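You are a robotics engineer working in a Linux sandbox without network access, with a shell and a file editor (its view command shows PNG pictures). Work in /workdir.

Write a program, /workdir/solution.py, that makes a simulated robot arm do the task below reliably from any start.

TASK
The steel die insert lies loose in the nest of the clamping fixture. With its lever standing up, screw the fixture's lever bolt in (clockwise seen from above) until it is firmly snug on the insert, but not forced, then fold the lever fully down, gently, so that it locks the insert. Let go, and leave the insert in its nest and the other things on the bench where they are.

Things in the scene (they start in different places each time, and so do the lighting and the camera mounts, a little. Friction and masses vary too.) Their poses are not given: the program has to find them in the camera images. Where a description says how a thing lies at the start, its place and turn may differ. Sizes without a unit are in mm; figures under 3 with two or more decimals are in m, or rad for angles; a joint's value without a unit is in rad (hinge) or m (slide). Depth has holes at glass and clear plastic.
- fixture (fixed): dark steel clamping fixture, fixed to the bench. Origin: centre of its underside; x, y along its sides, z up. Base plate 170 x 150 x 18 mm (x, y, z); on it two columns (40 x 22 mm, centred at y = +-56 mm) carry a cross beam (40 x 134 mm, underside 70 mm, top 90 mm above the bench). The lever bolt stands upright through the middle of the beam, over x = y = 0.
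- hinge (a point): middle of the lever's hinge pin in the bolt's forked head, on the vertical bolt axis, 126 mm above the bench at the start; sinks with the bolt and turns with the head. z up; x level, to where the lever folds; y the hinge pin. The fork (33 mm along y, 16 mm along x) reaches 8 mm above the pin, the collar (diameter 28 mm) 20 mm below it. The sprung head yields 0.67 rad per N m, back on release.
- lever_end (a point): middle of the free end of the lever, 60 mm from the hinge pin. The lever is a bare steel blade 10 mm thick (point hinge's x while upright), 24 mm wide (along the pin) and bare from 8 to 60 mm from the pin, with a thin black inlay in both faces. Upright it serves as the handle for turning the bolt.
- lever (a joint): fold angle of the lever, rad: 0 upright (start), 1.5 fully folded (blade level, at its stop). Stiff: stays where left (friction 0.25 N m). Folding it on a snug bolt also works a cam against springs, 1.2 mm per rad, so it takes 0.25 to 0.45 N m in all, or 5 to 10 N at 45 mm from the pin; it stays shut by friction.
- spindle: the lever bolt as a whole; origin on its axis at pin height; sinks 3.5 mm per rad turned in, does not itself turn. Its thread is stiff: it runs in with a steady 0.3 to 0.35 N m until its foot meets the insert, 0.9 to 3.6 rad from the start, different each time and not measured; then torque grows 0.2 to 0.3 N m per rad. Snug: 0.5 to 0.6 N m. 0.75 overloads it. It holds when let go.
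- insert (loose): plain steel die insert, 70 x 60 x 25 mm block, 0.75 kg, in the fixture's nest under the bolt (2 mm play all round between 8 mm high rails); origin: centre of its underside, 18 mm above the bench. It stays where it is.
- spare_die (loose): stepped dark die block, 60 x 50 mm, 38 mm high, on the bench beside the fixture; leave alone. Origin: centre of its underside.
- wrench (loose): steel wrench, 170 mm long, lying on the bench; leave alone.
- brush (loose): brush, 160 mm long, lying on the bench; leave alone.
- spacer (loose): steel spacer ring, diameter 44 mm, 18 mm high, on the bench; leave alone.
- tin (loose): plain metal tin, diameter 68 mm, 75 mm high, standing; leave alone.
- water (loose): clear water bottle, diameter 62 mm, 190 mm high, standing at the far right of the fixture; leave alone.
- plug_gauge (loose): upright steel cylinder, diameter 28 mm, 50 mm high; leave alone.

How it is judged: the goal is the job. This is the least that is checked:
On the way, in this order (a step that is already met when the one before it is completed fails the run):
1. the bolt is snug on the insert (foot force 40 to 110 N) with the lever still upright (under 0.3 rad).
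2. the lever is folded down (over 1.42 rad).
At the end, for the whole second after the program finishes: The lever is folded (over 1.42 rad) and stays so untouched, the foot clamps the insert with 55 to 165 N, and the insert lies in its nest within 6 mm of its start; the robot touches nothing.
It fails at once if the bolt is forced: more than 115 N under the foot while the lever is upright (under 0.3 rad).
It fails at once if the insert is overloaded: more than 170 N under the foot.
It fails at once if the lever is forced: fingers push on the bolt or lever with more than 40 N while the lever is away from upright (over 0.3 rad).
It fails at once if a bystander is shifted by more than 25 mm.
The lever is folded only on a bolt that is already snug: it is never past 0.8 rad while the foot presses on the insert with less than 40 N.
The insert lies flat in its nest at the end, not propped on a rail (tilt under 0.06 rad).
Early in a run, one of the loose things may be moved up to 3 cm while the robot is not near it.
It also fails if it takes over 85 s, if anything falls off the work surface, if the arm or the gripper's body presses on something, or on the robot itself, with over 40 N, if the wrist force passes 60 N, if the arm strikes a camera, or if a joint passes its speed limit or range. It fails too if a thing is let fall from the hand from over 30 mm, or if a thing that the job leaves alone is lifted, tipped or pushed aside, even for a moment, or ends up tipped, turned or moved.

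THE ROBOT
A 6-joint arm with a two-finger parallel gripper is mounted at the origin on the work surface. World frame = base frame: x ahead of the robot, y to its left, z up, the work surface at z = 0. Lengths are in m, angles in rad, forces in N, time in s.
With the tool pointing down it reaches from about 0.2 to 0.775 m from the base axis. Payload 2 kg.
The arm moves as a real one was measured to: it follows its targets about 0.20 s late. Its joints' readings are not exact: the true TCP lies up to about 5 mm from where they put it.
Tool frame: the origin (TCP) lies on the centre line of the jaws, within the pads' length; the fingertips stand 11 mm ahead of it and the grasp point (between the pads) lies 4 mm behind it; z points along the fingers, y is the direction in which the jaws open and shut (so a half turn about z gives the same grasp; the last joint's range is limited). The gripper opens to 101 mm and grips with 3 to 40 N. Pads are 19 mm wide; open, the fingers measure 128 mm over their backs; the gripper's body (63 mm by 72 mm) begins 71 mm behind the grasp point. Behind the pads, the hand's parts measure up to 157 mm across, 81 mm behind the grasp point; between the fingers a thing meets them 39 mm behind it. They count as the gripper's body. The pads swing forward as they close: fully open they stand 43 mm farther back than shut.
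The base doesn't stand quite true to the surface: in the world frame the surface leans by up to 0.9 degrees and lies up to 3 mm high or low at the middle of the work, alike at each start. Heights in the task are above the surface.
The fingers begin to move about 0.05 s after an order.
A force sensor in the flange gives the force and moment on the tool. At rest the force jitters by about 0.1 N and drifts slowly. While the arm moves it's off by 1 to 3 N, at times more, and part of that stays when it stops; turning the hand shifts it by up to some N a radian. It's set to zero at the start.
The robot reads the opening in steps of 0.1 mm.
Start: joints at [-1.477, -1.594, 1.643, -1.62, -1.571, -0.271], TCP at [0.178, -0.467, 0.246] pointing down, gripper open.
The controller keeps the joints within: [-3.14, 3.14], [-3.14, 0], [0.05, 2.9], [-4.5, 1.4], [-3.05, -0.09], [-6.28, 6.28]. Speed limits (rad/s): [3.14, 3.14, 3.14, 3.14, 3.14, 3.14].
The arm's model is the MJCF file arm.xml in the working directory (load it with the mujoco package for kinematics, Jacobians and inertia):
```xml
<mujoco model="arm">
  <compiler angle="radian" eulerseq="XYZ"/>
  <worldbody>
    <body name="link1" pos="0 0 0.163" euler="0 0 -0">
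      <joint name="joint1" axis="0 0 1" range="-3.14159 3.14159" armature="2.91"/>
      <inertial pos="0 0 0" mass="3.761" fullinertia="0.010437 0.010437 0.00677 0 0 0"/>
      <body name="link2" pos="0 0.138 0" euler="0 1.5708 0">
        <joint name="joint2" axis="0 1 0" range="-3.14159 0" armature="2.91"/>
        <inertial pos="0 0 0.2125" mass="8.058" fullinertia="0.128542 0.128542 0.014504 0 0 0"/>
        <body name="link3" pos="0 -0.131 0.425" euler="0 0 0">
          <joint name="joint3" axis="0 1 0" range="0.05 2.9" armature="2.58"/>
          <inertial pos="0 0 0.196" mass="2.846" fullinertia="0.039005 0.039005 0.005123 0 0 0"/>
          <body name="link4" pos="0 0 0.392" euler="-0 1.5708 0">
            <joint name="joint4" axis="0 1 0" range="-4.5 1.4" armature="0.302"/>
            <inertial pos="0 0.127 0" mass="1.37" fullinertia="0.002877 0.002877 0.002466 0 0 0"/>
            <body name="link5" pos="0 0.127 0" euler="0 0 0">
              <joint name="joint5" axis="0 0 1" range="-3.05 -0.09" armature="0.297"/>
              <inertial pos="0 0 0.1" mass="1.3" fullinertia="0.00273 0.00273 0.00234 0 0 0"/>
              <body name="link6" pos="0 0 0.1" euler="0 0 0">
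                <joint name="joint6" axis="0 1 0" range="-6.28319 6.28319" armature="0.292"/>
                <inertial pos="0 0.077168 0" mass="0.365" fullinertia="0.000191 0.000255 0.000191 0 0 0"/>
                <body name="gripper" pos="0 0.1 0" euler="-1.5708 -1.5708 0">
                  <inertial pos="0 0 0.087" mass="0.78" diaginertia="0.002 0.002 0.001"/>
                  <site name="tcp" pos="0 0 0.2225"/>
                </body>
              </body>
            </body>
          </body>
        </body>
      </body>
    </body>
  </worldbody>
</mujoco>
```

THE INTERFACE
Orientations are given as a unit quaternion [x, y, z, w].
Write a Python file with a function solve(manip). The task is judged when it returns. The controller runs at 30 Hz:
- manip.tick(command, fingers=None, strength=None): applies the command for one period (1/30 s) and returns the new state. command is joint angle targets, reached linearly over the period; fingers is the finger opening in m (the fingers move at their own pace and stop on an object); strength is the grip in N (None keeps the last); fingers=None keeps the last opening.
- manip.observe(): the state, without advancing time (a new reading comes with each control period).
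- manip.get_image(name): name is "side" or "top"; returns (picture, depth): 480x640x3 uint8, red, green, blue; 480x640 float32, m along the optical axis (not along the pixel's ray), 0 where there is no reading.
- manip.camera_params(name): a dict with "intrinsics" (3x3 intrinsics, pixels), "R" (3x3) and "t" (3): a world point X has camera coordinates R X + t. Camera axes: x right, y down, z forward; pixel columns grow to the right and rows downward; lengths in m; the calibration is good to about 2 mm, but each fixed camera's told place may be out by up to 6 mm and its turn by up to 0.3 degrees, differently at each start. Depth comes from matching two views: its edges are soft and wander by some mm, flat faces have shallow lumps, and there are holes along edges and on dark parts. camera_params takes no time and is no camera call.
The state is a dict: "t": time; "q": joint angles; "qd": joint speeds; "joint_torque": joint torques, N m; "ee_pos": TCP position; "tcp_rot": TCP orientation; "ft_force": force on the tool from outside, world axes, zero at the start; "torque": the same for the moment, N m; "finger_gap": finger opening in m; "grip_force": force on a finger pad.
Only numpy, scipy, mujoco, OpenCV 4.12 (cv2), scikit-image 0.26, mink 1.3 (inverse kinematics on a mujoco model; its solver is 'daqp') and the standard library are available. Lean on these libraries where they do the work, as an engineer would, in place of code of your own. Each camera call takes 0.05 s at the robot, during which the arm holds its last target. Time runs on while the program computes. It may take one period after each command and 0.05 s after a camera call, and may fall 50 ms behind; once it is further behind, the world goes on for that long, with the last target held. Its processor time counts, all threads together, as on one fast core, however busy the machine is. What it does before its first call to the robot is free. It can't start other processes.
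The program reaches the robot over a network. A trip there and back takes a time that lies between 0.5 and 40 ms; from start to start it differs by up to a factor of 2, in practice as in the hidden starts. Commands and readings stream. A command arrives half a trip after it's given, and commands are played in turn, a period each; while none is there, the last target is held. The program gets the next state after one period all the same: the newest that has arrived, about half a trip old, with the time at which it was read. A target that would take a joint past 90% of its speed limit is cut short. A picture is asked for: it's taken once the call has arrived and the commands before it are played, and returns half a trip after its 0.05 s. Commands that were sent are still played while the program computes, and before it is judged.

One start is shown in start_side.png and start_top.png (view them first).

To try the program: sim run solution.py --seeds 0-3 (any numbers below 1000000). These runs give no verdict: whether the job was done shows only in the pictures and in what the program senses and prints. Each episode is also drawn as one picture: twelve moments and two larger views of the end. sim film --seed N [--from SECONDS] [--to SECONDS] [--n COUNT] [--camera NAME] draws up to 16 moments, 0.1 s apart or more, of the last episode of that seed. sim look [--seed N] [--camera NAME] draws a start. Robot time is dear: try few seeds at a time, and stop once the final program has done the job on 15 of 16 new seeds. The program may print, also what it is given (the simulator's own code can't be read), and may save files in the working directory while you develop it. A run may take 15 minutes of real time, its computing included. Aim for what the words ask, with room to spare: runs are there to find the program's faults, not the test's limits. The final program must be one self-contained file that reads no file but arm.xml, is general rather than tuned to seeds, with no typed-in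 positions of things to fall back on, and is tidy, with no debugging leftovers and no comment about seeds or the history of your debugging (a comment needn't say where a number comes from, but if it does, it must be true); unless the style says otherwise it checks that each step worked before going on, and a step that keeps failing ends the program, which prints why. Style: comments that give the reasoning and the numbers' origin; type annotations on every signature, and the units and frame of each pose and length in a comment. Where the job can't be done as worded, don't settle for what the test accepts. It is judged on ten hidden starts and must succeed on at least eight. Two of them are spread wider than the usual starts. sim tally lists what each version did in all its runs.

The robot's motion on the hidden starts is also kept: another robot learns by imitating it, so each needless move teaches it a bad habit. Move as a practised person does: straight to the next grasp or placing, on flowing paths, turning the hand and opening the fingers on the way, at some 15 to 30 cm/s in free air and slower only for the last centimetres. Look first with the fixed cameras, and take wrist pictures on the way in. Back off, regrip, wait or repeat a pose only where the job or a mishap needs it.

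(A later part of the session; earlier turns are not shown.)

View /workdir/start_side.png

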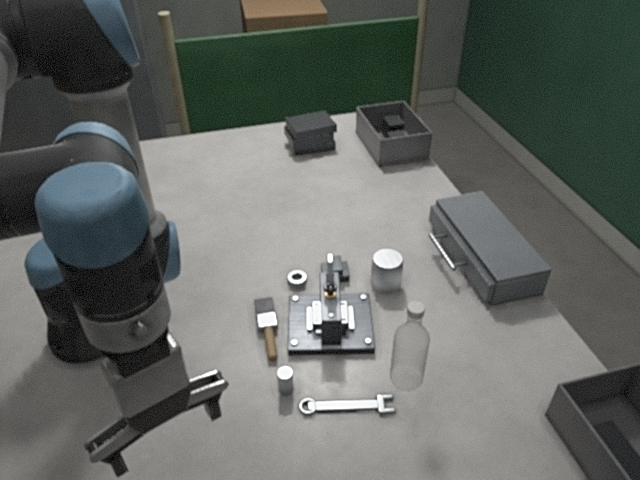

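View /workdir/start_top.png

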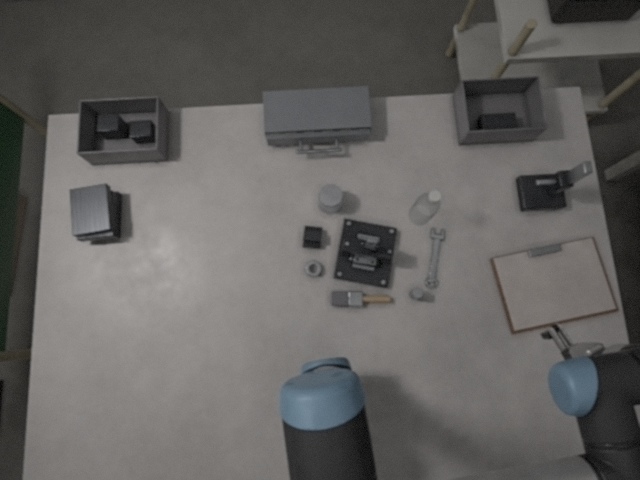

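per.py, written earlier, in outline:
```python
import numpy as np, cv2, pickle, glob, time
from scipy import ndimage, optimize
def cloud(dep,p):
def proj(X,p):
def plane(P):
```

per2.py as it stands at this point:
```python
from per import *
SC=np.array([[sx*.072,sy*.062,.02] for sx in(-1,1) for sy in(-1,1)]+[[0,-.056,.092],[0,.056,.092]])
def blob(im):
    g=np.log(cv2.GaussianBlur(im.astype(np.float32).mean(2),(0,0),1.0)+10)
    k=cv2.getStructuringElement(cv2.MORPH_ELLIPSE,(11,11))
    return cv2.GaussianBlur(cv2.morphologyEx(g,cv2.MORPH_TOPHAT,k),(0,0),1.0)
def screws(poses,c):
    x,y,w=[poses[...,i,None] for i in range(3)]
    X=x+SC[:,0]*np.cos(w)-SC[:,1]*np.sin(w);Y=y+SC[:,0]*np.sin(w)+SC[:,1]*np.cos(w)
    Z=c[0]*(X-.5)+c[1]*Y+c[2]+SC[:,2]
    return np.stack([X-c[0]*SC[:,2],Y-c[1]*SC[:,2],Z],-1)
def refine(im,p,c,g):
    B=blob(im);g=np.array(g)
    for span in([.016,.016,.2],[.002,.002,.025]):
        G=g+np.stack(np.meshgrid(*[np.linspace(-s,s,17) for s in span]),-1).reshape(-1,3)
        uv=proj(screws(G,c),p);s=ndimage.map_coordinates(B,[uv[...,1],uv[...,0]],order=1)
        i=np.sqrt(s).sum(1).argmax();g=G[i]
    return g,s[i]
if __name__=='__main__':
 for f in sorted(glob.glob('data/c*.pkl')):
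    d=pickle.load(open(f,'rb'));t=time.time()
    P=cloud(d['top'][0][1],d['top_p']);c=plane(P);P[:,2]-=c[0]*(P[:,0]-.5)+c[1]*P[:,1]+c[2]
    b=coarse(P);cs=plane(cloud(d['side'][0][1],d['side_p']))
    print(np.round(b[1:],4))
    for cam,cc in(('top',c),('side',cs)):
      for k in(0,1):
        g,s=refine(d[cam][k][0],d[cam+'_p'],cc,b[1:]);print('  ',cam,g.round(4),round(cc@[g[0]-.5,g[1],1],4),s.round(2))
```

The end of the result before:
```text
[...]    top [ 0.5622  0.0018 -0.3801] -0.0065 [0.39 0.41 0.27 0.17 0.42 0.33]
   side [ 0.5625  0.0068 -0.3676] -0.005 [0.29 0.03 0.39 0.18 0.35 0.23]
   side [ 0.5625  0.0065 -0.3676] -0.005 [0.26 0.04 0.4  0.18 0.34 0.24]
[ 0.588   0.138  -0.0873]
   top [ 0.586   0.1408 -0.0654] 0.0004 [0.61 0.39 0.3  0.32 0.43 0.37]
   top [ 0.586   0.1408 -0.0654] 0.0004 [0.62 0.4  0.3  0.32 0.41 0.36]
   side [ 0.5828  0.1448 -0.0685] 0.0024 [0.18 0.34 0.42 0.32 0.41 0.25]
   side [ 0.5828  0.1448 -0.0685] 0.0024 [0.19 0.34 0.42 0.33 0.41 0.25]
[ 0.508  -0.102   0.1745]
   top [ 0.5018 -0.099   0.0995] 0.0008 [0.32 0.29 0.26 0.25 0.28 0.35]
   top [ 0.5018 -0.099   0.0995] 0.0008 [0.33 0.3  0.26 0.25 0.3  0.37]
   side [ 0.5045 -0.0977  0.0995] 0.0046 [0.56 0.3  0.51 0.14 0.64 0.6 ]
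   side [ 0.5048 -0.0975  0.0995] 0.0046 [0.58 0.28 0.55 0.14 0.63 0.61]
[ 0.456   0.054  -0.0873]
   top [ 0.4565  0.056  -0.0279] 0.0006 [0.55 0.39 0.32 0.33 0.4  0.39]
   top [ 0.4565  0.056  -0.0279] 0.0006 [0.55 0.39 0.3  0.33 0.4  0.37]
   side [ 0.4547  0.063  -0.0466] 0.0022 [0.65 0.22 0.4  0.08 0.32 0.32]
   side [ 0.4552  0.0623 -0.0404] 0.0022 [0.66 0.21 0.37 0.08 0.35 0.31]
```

```bash
cd /workdir; cat > base.py <<'E'
from __future__ import annotations

from dataclasses import dataclass
from typing import Any

import cv2
import mink
import mujoco
import numpy as np
from scipy import ndimage
from scipy.spatial.transform import Rotation

DT = 1 / 30
SCREWS = np.array([[x, y, 0.020] for x in (-0.072, 0.072) for y in (-0.062, 0.062)]
                  + [[0.0, y, 0.092] for y in (-0.056, 0.056)])
from per import cloud, plane, coarse
from per2 import refine

def locate(manip):
    out={}
    ims={c:manip.get_image(c) for c in('top','side')}
    ps={c:manip.camera_params(c) for c in ims}
    P=cloud(ims['top'][1],ps['top']);c=plane(P);P[:,2]-=c[0]*(P[:,0]-.5)+c[1]*P[:,1]+c[2]
    b=coarse(P);cs=plane(cloud(ims['side'][1],ps['side']))
    gt,_=refine(ims['top'][0],ps['top'],c,b[1:]);gs,_=refine(ims['side'][0],ps['side'],cs,b[1:])
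    g=(gt+gs)/2;cc=(c+cs)/2
    print('top',gt.round(4),c.round(4),'side',gs.round(4),cs.round(4))
    n=np.array([-cc[0],-cc[1],1]);n/=np.linalg.norm(n)
    return np.array([g[0],g[1],cc[0]*(g[0]-.5)+cc[1]*g[1]+cc[2]/2]),n,g[2]

class Arm:
    def __init__(s,manip):
        s.m=manip;s.model=mujoco.MjModel.from_xml_path('arm.xml');s.cfg=mink.Configuration(s.model)
        s.task=mink.FrameTask('tcp','site',1.0,1.0);s.log=[];s.tag=''
        s.s=manip.observe();s.cfg.update(s.s['q']);s.p=s.s['ee_pos'].copy()
        R=Rotation.from_quat(s.s['tcp_rot']).as_matrix();s.yaw=np.arctan2(R[1,1],R[0,1]);s.tilt=Rotation.identity()
    def rot(s,yaw):
        c,n=np.cos(yaw),np.sin(yaw)
        return s.tilt.as_matrix()@np.array([[-n,c,0],[c,n,0],[0,0,-1]])
    def go(s,p,yaw,f=None,st=None):
        s.p=np.array(p);s.yaw=yaw
        s.task.set_target(mink.SE3.from_rotation_and_translation(mink.SO3.from_matrix(s.rot(yaw)),s.p))
        for _ in range(2): s.cfg.integrate_inplace(mink.solve_ik(s.cfg,[s.task],1.0,'daqp',1e-6),1.0)
        s.s=s.m.tick(s.cfg.q.copy(),f,st);s.log.append(dict(s.s,tag=s.tag,p=s.p.copy(),yaw=yaw,qc=s.cfg.q.copy(),f=f))
        return s.s
    def move(s,p,yaw,T,f=None,st=None):
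        p0,y0=s.p.copy(),s.yaw;n=int(T/DT)
        for i in range(1,n+1):
            u=i/n;u=u**3*(10-15*u+6*u*u);s.go(p0+(p-p0)*u,y0+(yaw-y0)*u,f,st)
    def hold(s,T,f=None,st=None): s.move(s.p,s.yaw,T,f,st)
E
cat > e1.py <<'E'
import sys;sys.path.insert(0,'/workdir')
from base import *
import pickle,time
def solve(manip):
    a=Arm(manip);o,n,w=locate(manip);print(o,n,w,a.yaw,manip.observe()['t'])
    a.tilt=Rotation.from_rotvec(np.cross([0,0,1],n))
    yaw=w+np.pi*np.ceil((a.yaw+0.9-w)/np.pi);print(yaw)
    x=np.array([np.cos(w),np.sin(w),0]);y=np.cross(n,x)
    a.tag='go';a.move(o+n*.25,yaw,3,.04);a.hold(.6);print(a.s['q'])
    a.tag='air';p=a.p.copy()
    a.move(p,yaw-5,6);a.hold(.7);a.move(p,yaw,4);a.hold(.5)
    a.tag='down';a.move(o+n*.17,yaw,1.2);a.hold(.7)
    a.tag='close'
    for g in np.arange(.04,0.004,-.0006): a.go(a.p,yaw,g,3)
    a.hold(1)
    a.tag='grip';f0=np.mean([l['ft_force'] for l in a.log if l['tag']=='close'][:10],0)
    for i in range(90):
        F=a.s['ft_force']-f0
        a.go(a.p+x*(F@x)*.0005*DT,yaw,0,3 if i<45 else 40)
    a.tag='stiff';p=a.p.copy()
    for d in(x*.001,y*.001,n*.001):
        for k in(1,-1,0): a.move(p+k*d,yaw,.2);a.hold(.5)
    a.tag='tw';a.move(p,yaw-1.0,3);a.hold(.5)
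    manip.get_image('side')
    pickle.dump(dict(log=a.log,o=o,n=n,w=w),open('data/log.pkl','wb'))
E
cat > pl.py <<'E'
import pickle,sys,numpy as np,cv2
from scipy.spatial.transform import Rotation
def plot(t,panels,tags,fn,W=1800,H=210):
    img=np.full((H*len(panels),W,3),255,np.uint8);X=(70+(t-t[0])/(t[-1]-t[0])*(W-80)).astype(int)
    for k,(name,Y) in enumerate(panels):
        Y=np.array(Y).reshape(len(t),-1);lo,hi=np.nanmin(Y),np.nanmax(Y)+1e-9;f=lambda v:(k*H+H-10-(v-lo)/(hi-lo)*(H-25))
        st=10**np.floor(np.log10((hi-lo)/3));st*=1 if (hi-lo)/st<8 else 2 if (hi-lo)/st<16 else 5
        for v in np.arange(np.ceil(lo/st)*st,hi,st):
            cv2.line(img,(70,int(f(v))),(W,int(f(v))),(215,215,215));cv2.putText(img,f'{v:.3g}' if abs(v)>1e-9 else '0',(2,int(f(v))+4),0,.45,(0,0,0))
        for j in range(Y.shape[1]): cv2.polylines(img,[np.c_[X,f(Y[:,j])].astype(np.int32)],False,[(0,0,220),(0,150,0),(220,0,0),(0,0,0)][j],1,cv2.LINE_AA)
        cv2.putText(img,name,(80,k*H+28),0,.55,(0,0,0));cv2.line(img,(0,k*H),(W,k*H),(0,0,0))
    for i in range(len(t)):
        if i==0 or tags[i]!=tags[i-1]: cv2.line(img,(X[i],0),(X[i],len(img)),(150,150,150));cv2.putText(img,f'{tags[i]} {t[i]:.1f}',(X[i],12),0,.45,(0,0,0))
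    cv2.imwrite(fn,img)
def load(f):
    d=pickle.load(open(f,'rb'));L=d['log'];return d,{k:np.array([l[k] for l in L]) for k in L[0] if k!='f'}
if __name__=='__main__':
    d,L=load(sys.argv[1]);t=L['t'];k=(t>float(sys.argv[2]))&(t<float(sys.argv[3]));L={a:b[k] for a,b in L.items()}
    R=Rotation.from_quat(L['tcp_rot']).as_matrix();B=R[:,:,[1,0,2]]*[1,1,-1]
    h=lambda v:np.einsum('nij,ni->nj',B,v)
    ya=np.unwrap(np.arctan2(R[:,1,1],R[:,0,1]));ya+=2*np.pi*np.round((L['yaw'][0]-ya[0])/2/np.pi)
    plot(L['t'],[('F world',L['ft_force']),('F hand(jaw,pin,up)',h(L['ft_force'])),('T hand',h(L['torque'])[:,:2]),('Tz',h(L['torque'])[:,2]),('gap mm, grip N',np.c_[np.minimum(L['finger_gap']*1e3,50),L['grip_force']]),('pos-mean mm',(L['ee_pos']-np.median(L['ee_pos'],0)).clip(-.07,.07)*1e3),('pos-cmd',(L['ee_pos']-L['p']).clip(-.005,.005)*1e3),('yaw',np.c_[L['yaw'],ya])],L['tag'],'a.png')
E
sim run e1.py --seeds 1; python pl.py data/log.pkl 0 99; ls pics
```

```text
seed 1: ran (34.15 s, 0.12 s of it while the program computed)
  peaks (forces smoothed over 0.04 s; joint_speed as a share of its limit): {'wrist_N': 56.77, 'joint_speed': 0.74}
  printed:
    top [0.4318 0.1708 0.8041] [-0.0154  0.0116 -0.0077] side [0.4362 0.1608 0.7916] [-0.0147  0.0073 -0.0054]
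    [ 0.434       0.16575    -0.00072452] [ 0.01505825 -0.00942423  0.9998422 ] 0.7978981633974482 -2.7767963268074216 0.2417
    0.7978981633974482
    [ 0.05892  -1.6662    1.699212 -1.589316 -1.560504 -2.309772]
seed 1 drawn, picture: /workdir/pics/film_9_1.png
1 run
film_9_1.png
```

View /workdir/a.png

View /workdir/pics/film_9_1.png

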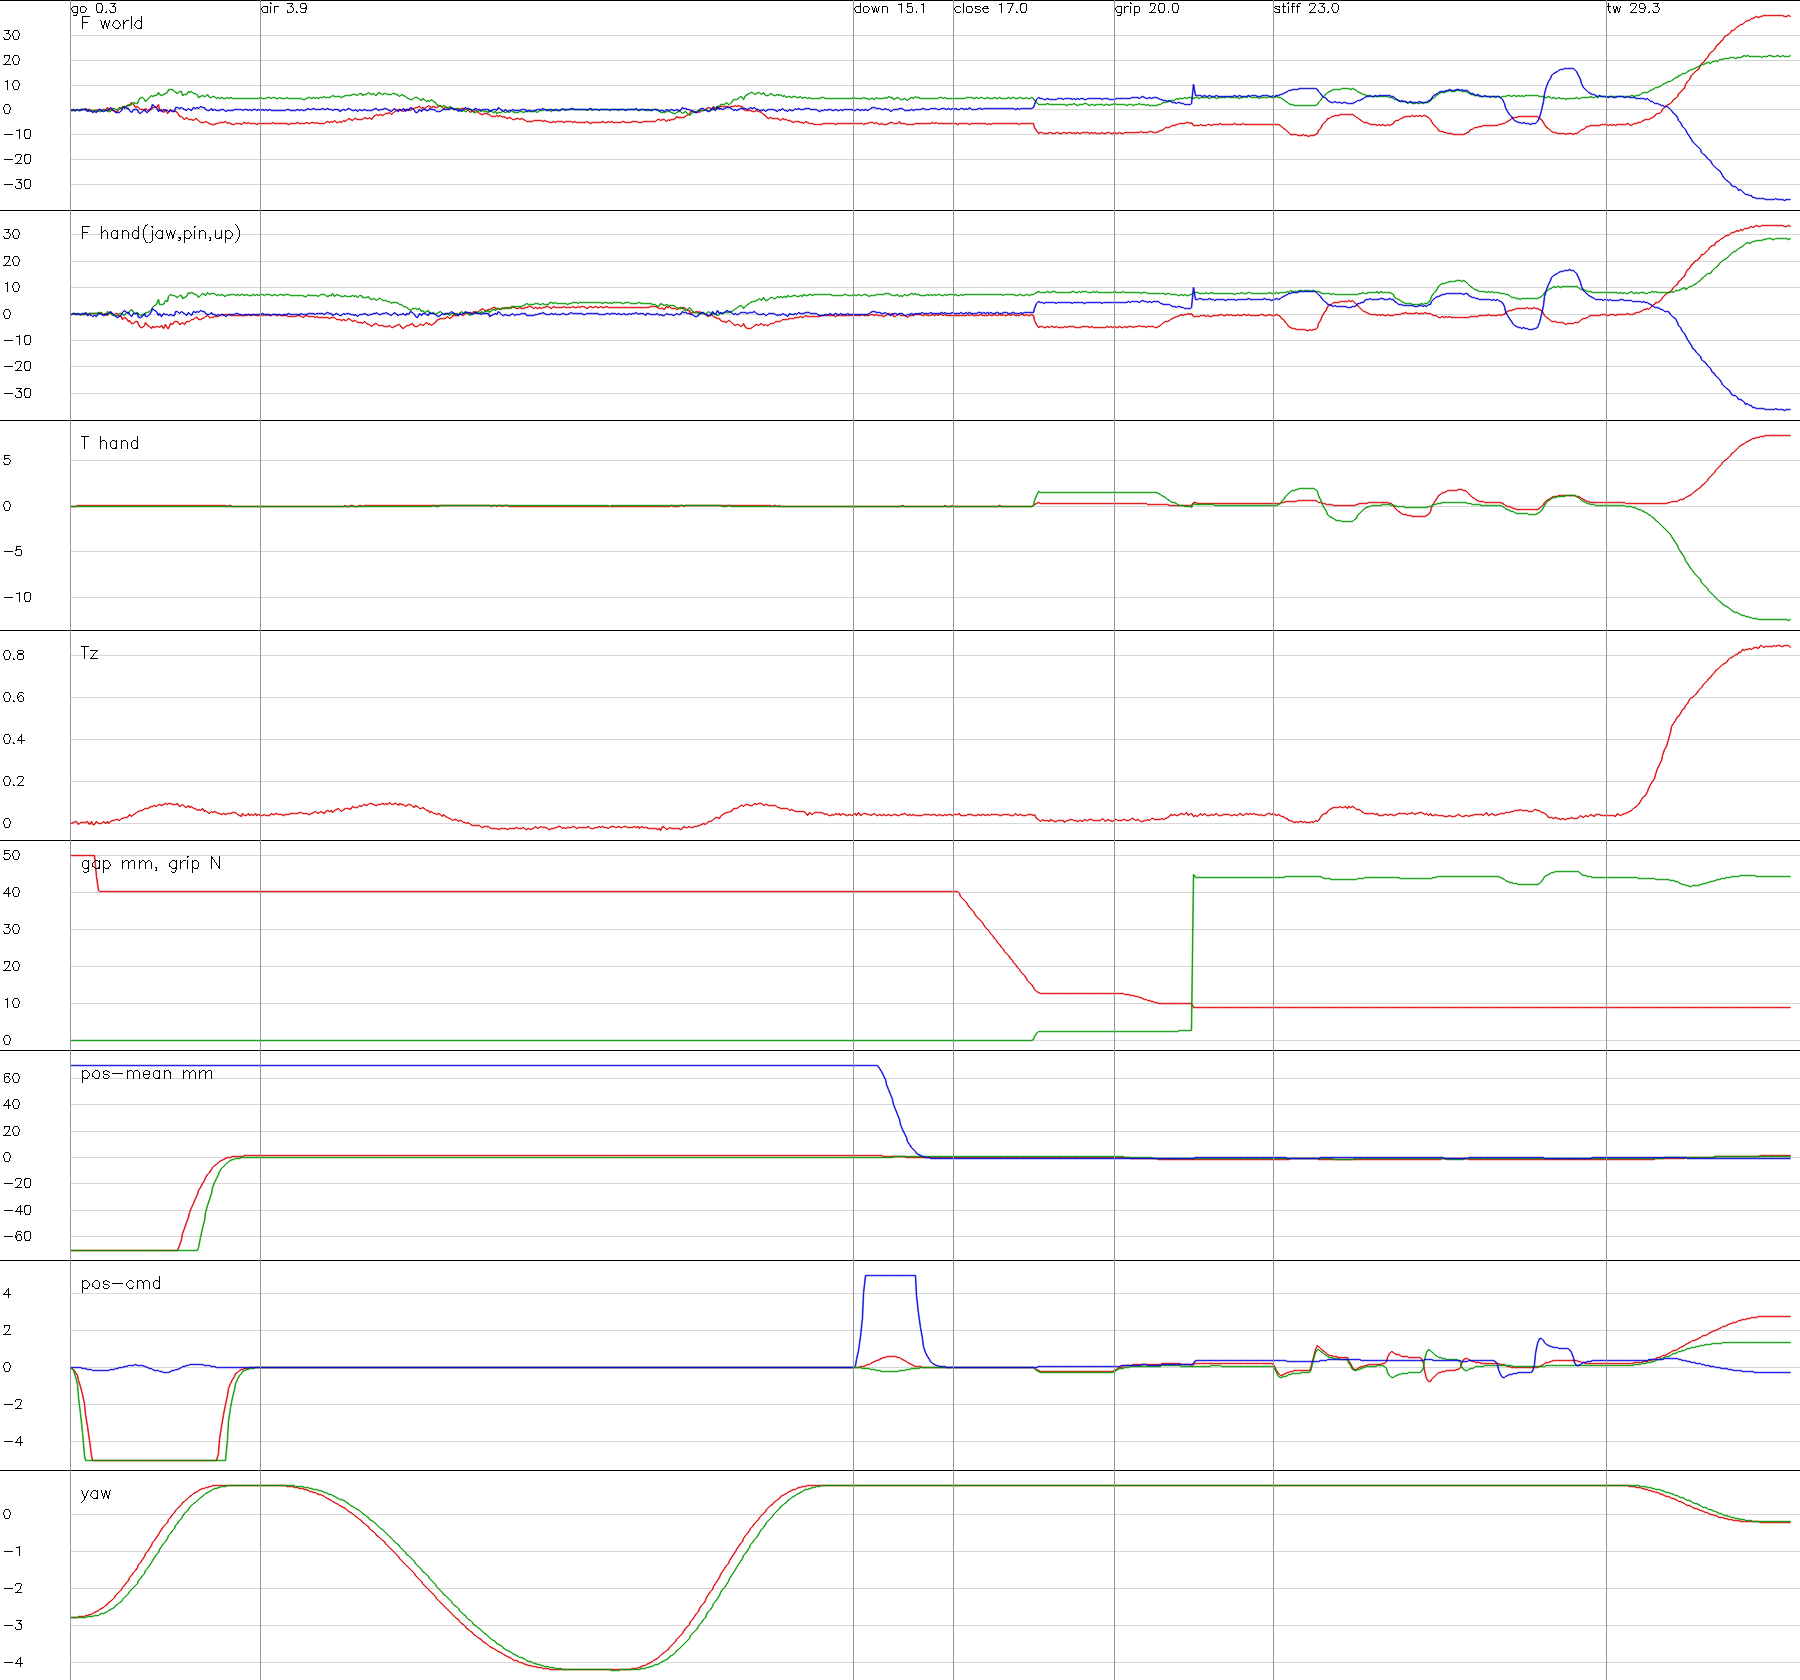

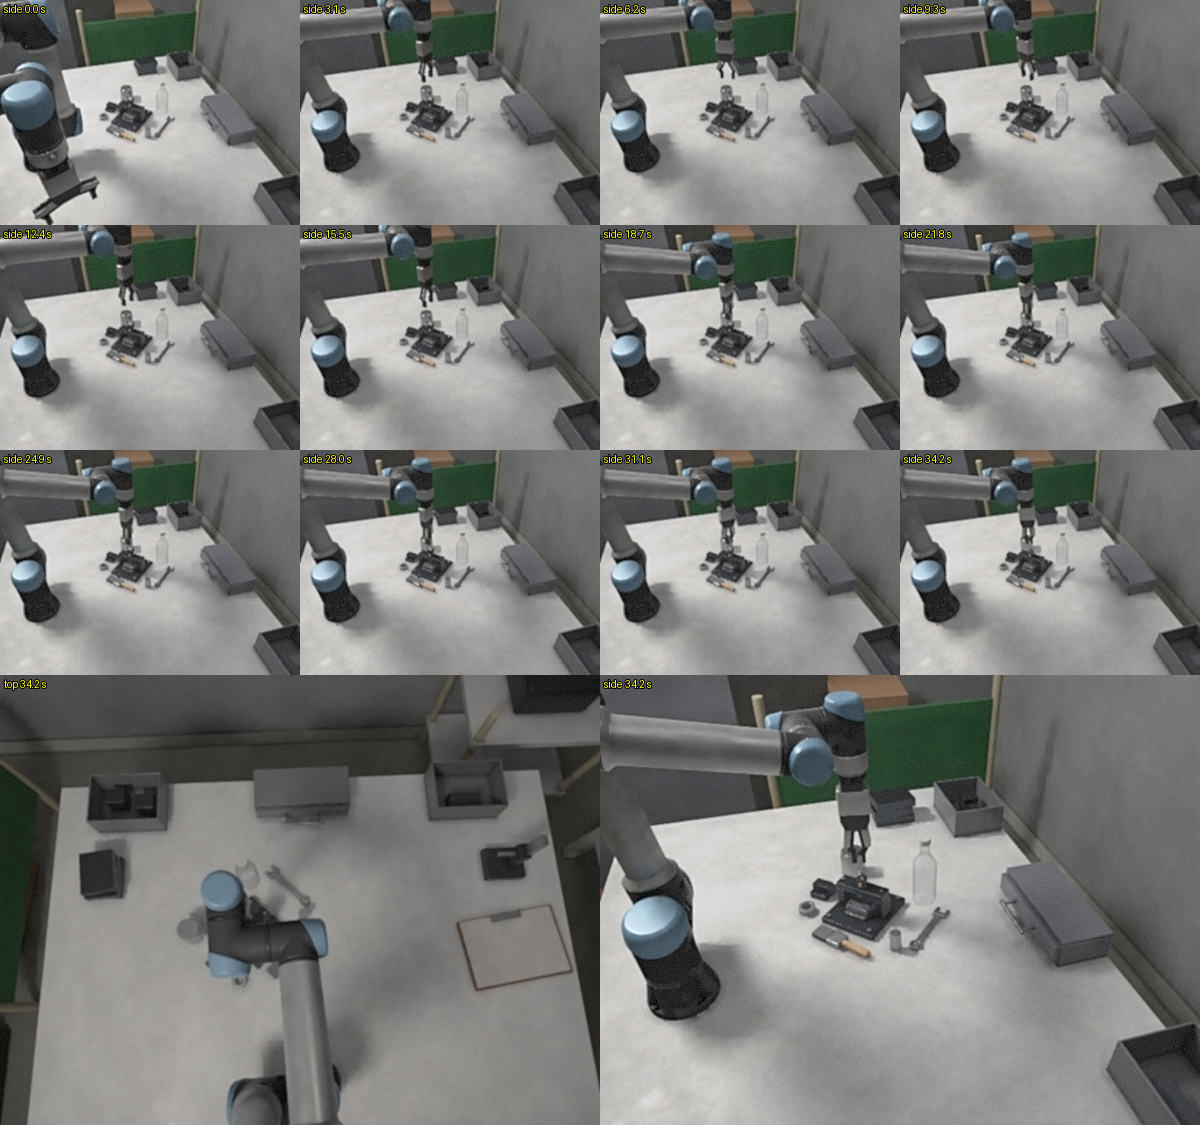

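```bash
cd /workdir; cp data/log.pkl data/e1.pkl; python pl.py data/log.pkl 0 17; cp a.png b.png; python pl.py data/log.pkl 17 30.5
cat > an.py <<'E'
from pl import *
np.set_printoptions(precision=3,suppress=True,linewidth=160)
d,L=load('data/e1.pkl');R=Rotation.from_quat(L['tcp_rot']).as_matrix();B=R[:,:,[1,0,2]]*[1,1,-1]
h=lambda v:np.einsum('nij,ni->nj',B,v)
F,T=h(L['ft_force']),h(L['torque'])
for i in range(0,len(F),10): print(L['tag'][i],f"{L['t'][i]:.2f} q6 {L['q'][i,5]:.2f}",F[i:i+3].mean(0),T[i:i+3].mean(0),h(L['ee_pos']-L['p'])[i]*1e3,round(L['finger_gap'][i]*1e3,1), L['joint_torque'][i,5].round(3))
E
python an.py
```

View /workdir/b.png

```text
go 0.28 q6 -0.27 [ 0.073 -0.035 -0.007] [-0.005 -0.012  0.002] [ 0.006  0.007 -0.   ] 100.8 -0.0
go 0.61 q6 -0.27 [ 0.126  0.196 -0.374] [ 0.057 -0.008  0.003] [ 5.85   6.113 -0.062] 71.7 -0.205
go 0.94 q6 -0.37 [ 0.038  0.335 -0.046] [ 0.07  -0.043  0.001] [26.2   21.432 -0.048] 40.0 -0.366
go 1.27 q6 -0.64 [-1.713  0.083  0.851] [ 0.05  -0.056  0.026] [58.989 21.277  0.227] 40.0 -0.289
go 1.61 q6 -1.03 [-4.812 -0.307 -0.697] [ 0.023 -0.032  0.065] [ 81.124 -17.525   0.399] 40.0 -0.006
go 1.94 q6 -1.42 [-4.701  4.222 -0.359] [ 0.035 -0.005  0.089] [ 54.363 -69.802   0.155] 40.0 0.132
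go 2.27 q6 -1.74 [-3.156  6.65   0.725] [ 0.062 -0.021  0.089] [ -3.93  -77.729   0.163] 40.0 0.044
go 2.61 q6 -2.02 [-1.611  7.298  0.839] [ 0.062 -0.056  0.068] [-31.697 -42.518   0.357] 40.0 0.138
go 2.94 q6 -2.22 [-1.287  7.776 -0.011] [ 0.041 -0.073  0.054] [-19.595 -12.229   0.146] 40.0 0.227
go 3.27 q6 -2.30 [-0.406  7.325 -0.333] [ 0.013 -0.037  0.048] [-2.875 -1.259  0.02 ] 40.0 0.135
go 3.61 q6 -2.31 [-0.387  7.128 -0.104] [ 0.001 -0.011  0.04 ] [-0.123 -0.051 -0.   ] 40.0 0.01
air 3.94 q6 -2.31 [-0.34   7.287 -0.205] [-0.002 -0.008  0.038] [-0.006 -0.005  0.004] 40.0 -0.007
air 4.28 q6 -2.31 [-0.514  7.162 -0.289] [-0.003 -0.009  0.041] [-0.001 -0.002  0.005] 40.0 0.059
air 4.61 q6 -2.27 [-0.899  6.972 -0.115] [ 0.002 -0.008  0.05 ] [-0.004  0.     0.004] 40.0 0.133
air 4.94 q6 -2.18 [-1.272  6.982  0.111] [ 0.001 -0.006  0.051] [-0.004 -0.     0.004] 40.0 0.172
air 5.28 q6 -2.00 [-1.884  6.966 -0.013] [ 0.007 -0.014  0.065] [-0.004 -0.001  0.004] 40.0 0.179
air 5.61 q6 -1.74 [-2.523  6.908 -0.236] [ 0.009 -0.016  0.077] [ 0.    -0.002  0.01 ] 40.0 0.189
air 5.94 q6 -1.39 [-4.189  5.799 -0.106] [ 0.016 -0.02   0.093] [-0.003 -0.003  0.004] 40.0 0.166
air 6.28 q6 -0.97 [-4.608  4.467 -0.184] [ 0.024 -0.015  0.092] [-0.001 -0.004  0.004] 40.0 0.138
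air 6.61 q6 -0.49 [-4.45   2.604 -0.21 ] [ 0.037 -0.008  0.086] [ 0.002 -0.001  0.005] 40.0 0.088
air 6.94 q6 0.02 [-3.959  0.935  0.065] [0.04  0.005 0.07 ] [0.002 0.001 0.005] 40.0 0.043
air 7.28 q6 0.53 [-1.804  0.228 -0.037] [0.038 0.015 0.039] [0.002 0.002 0.005] 40.0 0.01
air 7.61 q6 1.04 [-0.291  0.305 -0.178] [0.034 0.025 0.012] [-0.003  0.004  0.006] 40.0 -0.049
air 7.94 q6 1.50 [0.769 0.567 0.466] [ 0.022  0.028 -0.009] [-0.     0.002  0.005] 40.0 -0.104
air 8.28 q6 1.89 [2.143 1.742 0.032] [ 0.018  0.025 -0.024] [-0.002  0.002 -0.   ] 40.0 -0.126
air 8.61 q6 2.21 [ 2.626  2.605 -0.261] [ 0.007  0.025 -0.026] [-0.002  0.001  0.005] 40.0 -0.143
air 8.94 q6 2.45 [ 2.681  3.71  -0.448] [ 0.002  0.023 -0.025] [-0.002  0.001  0.005] 40.0 -0.159
air 9.28 q6 2.60 [ 2.742  3.858 -0.157] [-0.     0.019 -0.026] [-0.002  0.001  0.005] 40.0 -0.151
air 9.61 q6 2.67 [2.514 3.947 0.047] [ 0.003  0.02  -0.022] [ 0.003 -0.     0.005] 40.0 -0.102
air 9.94 q6 2.69 [ 2.641  4.276 -0.014] [ 0.002  0.017 -0.02 ] [-0.002  0.     0.005] 40.0 -0.019
air 10.28 q6 2.69 [ 2.588  4.253 -0.121] [-0.002  0.018 -0.018] [-0.003 -0.001 -0.   ] 40.0 -0.003
air 10.61 q6 2.69 [2.488 4.302 0.032] [ 0.     0.019 -0.019] [-0.002  0.     0.005] 40.0 -0.003
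air 10.94 q6 2.68 [2.474 4.125 0.187] [ 0.     0.021 -0.018] [-0.004 -0.003  0.011] 40.0 -0.178
air 11.28 q6 2.59 [ 2.84   3.635 -0.059] [ 0.002  0.02  -0.023] [-0.002  0.001  0.005] 40.0 -0.327
air 11.61 q6 2.33 [ 2.394  3.265 -0.211] [ 0.007  0.025 -0.024] [-0.002  0.001  0.005] 40.0 -0.413
air 11.94 q6 1.88 [1.023 2.084 0.147] [ 0.02   0.027 -0.019] [-0.001  0.002  0.005] 40.0 -0.367
air 12.28 q6 1.26 [-0.524  0.358 -0.301] [0.03  0.025 0.002] [0.    0.002 0.005] 40.0 -0.267
air 12.61 q6 0.53 [-2.959  0.42   0.592] [0.039 0.01  0.046] [-0.002 -0.     0.005] 40.0 -0.12
air 12.94 q6 -0.25 [-4.145  2.753  0.655] [ 0.04  -0.008  0.084] [0.002 0.    0.005] 40.0 0.046
air 13.28 q6 -0.97 [-3.826  5.543 -0.18 ] [ 0.024 -0.018  0.094] [ 0.002 -0.002  0.005] 40.0 0.195
air 13.61 q6 -1.57 [-2.769  6.232 -0.228] [ 0.013 -0.016  0.078] [-0.003 -0.002  0.004] 40.0 0.325
air 13.94 q6 -2.00 [-1.487  6.898 -0.014] [ 0.004 -0.009  0.059] [-0.004 -0.001  0.004] 40.0 0.359
air 14.28 q6 -2.23 [-0.975  7.251  0.161] [ 0.003 -0.008  0.048] [-0.001 -0.002  0.005] 40.0 0.296
air 14.61 q6 -2.30 [-0.514  7.261 -0.121] [ 0.    -0.004  0.04 ] [-0.001 -0.002  0.005] 40.0 0.115
air 14.94 q6 -2.31 [-0.555  7.167 -0.059] [ 0.    -0.008  0.04 ] [-0.001 -0.002  0.005] 40.0 -0.004
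down 15.28 q6 -2.31 [-0.452  7.268 -0.161] [-0.003 -0.008  0.045] [ 0.015 -0.014  4.012] 40.0 -0.006
down 15.61 q6 -2.31 [-0.568  7.426  0.303] [ 0.005 -0.01   0.039] [ 0.126 -0.115 21.464] 40.0 0.009
down 15.94 q6 -2.31 [-0.487  6.688  0.341] [ 0.009 -0.01   0.041] [ 0.158 -0.139 21.111] 40.0 -0.01
down 16.27 q6 -2.31 [-0.119  7.344  0.057] [ 0.001 -0.006  0.037] [-0.017  0.012  3.897] 40.0 -0.003
down 16.61 q6 -2.31 [-0.343  7.189  0.287] [ 0.006 -0.009  0.038] [-0.005 -0.     0.174] 40.0 -0.008
down 16.94 q6 -2.31 [-0.438  7.245  0.367] [ 0.007 -0.01   0.041] [-0.002  0.001  0.005] 40.0 0.004
close 17.27 q6 -2.31 [-0.409  7.397  0.374] [ 0.002 -0.009  0.041] [-0.003  0.002  0.006] 35.9 -0.01
close 17.61 q6 -2.31 [-0.507  7.383  0.377] [ 0.006 -0.011  0.041] [-0.002  0.002  0.   ] 29.8 0.01
close 17.94 q6 -2.31 [-0.375  7.296  0.491] [ 0.007 -0.013  0.042] [ 0.    -0.     0.007] 23.9 0.008
close 18.27 q6 -2.31 [-0.322  7.171  0.414] [ 0.006 -0.012  0.037] [-0.002  0.002  0.   ] 17.9 0.017
close 18.61 q6 -2.31 [-4.846  8.246  4.269] [0.334 1.524 0.014] [-0.322 -0.027  0.06 ] 12.6 -0.029
close 18.94 q6 -2.31 [-4.996  8.23   4.392] [0.332 1.52  0.015] [-0.34  -0.023  0.072] 12.6 -0.034
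close 19.27 q6 -2.31 [-4.938  8.191  4.262] [0.331 1.526 0.012] [-0.342 -0.028  0.073] 12.6 -0.035
close 19.61 q6 -2.31 [-5.02   8.261  4.421] [0.333 1.522 0.013] [-0.34  -0.023  0.072] 12.6 -0.04
close 19.94 q6 -2.31 [-4.88   8.325  4.233] [0.334 1.525 0.014] [-0.34  -0.023  0.072] 12.6 -0.023
grip 20.27 q6 -2.31 [-4.728  8.175  4.61 ] [0.27  1.505 0.017] [ 0.096 -0.067  0.094] 12.2 -0.025
grip 20.61 q6 -2.31 [-4.855  7.884  4.584] [0.236 1.515 0.016] [ 0.145 -0.072  0.144] 10.9 -0.03
grip 20.94 q6 -2.31 [-2.98   7.516  3.616] [0.146 0.895 0.024] [ 0.226 -0.083  0.148] 9.9 -0.024
grip 21.27 q6 -2.31 [-0.346  7.194  2.379] [0.033 0.017 0.044] [ 0.183 -0.076  0.173] 9.9 0.001
grip 21.61 q6 -2.31 [-0.68   7.889  5.698] [0.285 0.165 0.041] [ 0.191 -0.104  0.378] 8.7 -0.02
grip 21.94 q6 -2.31 [-0.516  7.741  5.447] [0.276 0.097 0.04 ] [ 0.225 -0.102  0.385] 8.7 -0.007
grip 22.27 q6 -2.31 [-0.373  7.68   5.428] [0.267 0.065 0.039] [ 0.203 -0.101  0.385] 8.7 0.009
grip 22.61 q6 -2.31 [-0.444  7.818  5.613] [0.285 0.085 0.043] [ 0.196 -0.1    0.385] 8.7 0.014
grip 22.94 q6 -2.31 [-0.449  7.839  5.412] [0.294 0.102 0.045] [ 0.195 -0.091  0.379] 8.7 -0.008
stiff 23.27 q6 -2.31 [-4.564  8.515  7.649] [0.504 1.397 0.016] [-0.503 -0.085  0.343] 8.7 -0.025
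stiff 23.61 q6 -2.31 [-6.085  8.77   8.522] [0.571 1.937 0.005] [-0.308 -0.095  0.33 ] 8.7 -0.047
stiff 23.94 q6 -2.31 [0.691 7.673 4.859] [ 0.257 -0.235  0.044] [ 1.22  -0.115  0.384] 8.7 -0.001
stiff 24.27 q6 -2.31 [4.761 7.366 2.799] [ 0.094 -1.632  0.078] [ 0.711 -0.078  0.434] 8.7 0.051
stiff 24.61 q6 -2.31 [2.445 7.759 4.002] [ 0.25  -0.815  0.063] [-0.14  -0.041  0.415] 8.7 0.021
stiff 24.94 q6 -2.31 [-0.334  8.163  5.481] [0.367 0.09  0.042] [ 0.179 -0.067  0.381] 8.7 0.004
stiff 25.27 q6 -2.31 [-0.251  6.564  4.807] [-0.146  0.046  0.039] [ 0.197 -0.97   0.385] 8.7 -0.008
stiff 25.61 q6 -2.31 [0.307 3.794 3.079] [-1.091 -0.132  0.047] [ 0.182 -0.587  0.401] 8.7 0.007
stiff 25.94 q6 -2.31 [0.061 5.434 3.925] [-0.575 -0.011  0.041] [0.15  1.226 0.396] 8.7 -0.034
stiff 26.27 q6 -2.31 [-1.2   12.083  7.755] [1.651 0.388 0.034] [0.198 0.451 0.358] 8.7 0.003
stiff 26.61 q6 -2.31 [-1.336 12.135  7.596] [1.651 0.365 0.036] [ 0.214 -0.366  0.354] 8.7 -0.008
stiff 26.94 q6 -2.31 [-0.574  8.544  5.474] [0.453 0.103 0.042] [ 0.21  -0.107  0.378] 8.7 -0.002
stiff 27.27 q6 -2.31 [-0.287  7.984  4.809] [0.331 0.043 0.045] [ 0.208 -0.065 -0.119] 8.7 0.01
stiff 27.61 q6 -2.31 [ 2.101  5.817 -5.03 ] [-0.356 -0.794  0.063] [ 0.073  0.035 -0.301] 8.7 -0.001
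stiff 27.94 q6 -2.31 [ 2.289  5.864 -5.357] [-0.406 -0.85   0.064] [0.051 0.054 0.148] 8.7 0.012
stiff 28.27 q6 -2.31 [-2.813 10.05  14.421] [0.998 0.901 0.026] [ 0.302 -0.152  1.114] 8.7 -0.013
stiff 28.61 q6 -2.31 [-3.47  10.384 16.519] [1.173 1.128 0.025] [ 0.351 -0.187  0.999] 8.7 -0.024
stiff 28.94 q6 -2.31 [-0.894  8.451  6.9  ] [0.499 0.262 0.037] [ 0.232 -0.084  0.315] 8.7 0.002
stiff 29.27 q6 -2.31 [-0.409  8.09   5.298] [0.346 0.074 0.038] [ 0.21  -0.072  0.374] 8.7 0.014
tw 29.61 q6 -2.31 [-0.162  7.973  5.111] [0.341 0.025 0.045] [ 0.217 -0.073  0.385] 8.7 0.062
tw 29.94 q6 -2.28 [1.223 8.138 4.523] [ 0.288 -0.485  0.114] [ 0.321 -0.058  0.391] 8.7 0.195
tw 30.27 q6 -2.19 [4.868 8.1   2.082] [ 0.266 -1.878  0.28 ] [0.657 0.006 0.433] 8.7 0.38
tw 30.61 q6 -2.04 [11.369  8.96  -3.032] [ 0.565 -4.298  0.504] [1.194 0.208 0.495] 8.7 0.541
tw 30.94 q6 -1.84 [ 19.52   11.13  -13.607] [ 1.556 -7.303  0.61 ] [1.711 0.566 0.268] 8.7 0.579
tw 31.27 q6 -1.64 [ 25.798  16.308 -21.752] [ 3.432 -9.632  0.709] [2.03  1.019 0.078] 8.7 0.591
tw 31.61 q6 -1.47 [ 30.289  22.358 -29.539] [  5.542 -11.247   0.789] [ 2.254  1.442 -0.091] 8.7 0.62
tw 31.94 q6 -1.36 [ 32.454  26.736 -34.112] [  7.077 -12.092   0.831] [ 2.386  1.735 -0.211] 8.7 0.633
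tw 32.27 q6 -1.32 [ 33.458  28.196 -35.906] [  7.686 -12.424   0.843] [ 2.447  1.849 -0.27 ] 8.7 0.723
tw 32.61 q6 -1.31 [ 33.322  28.496 -36.092] [  7.765 -12.44    0.848] [ 2.46   1.868 -0.279] 8.7 0.781
```

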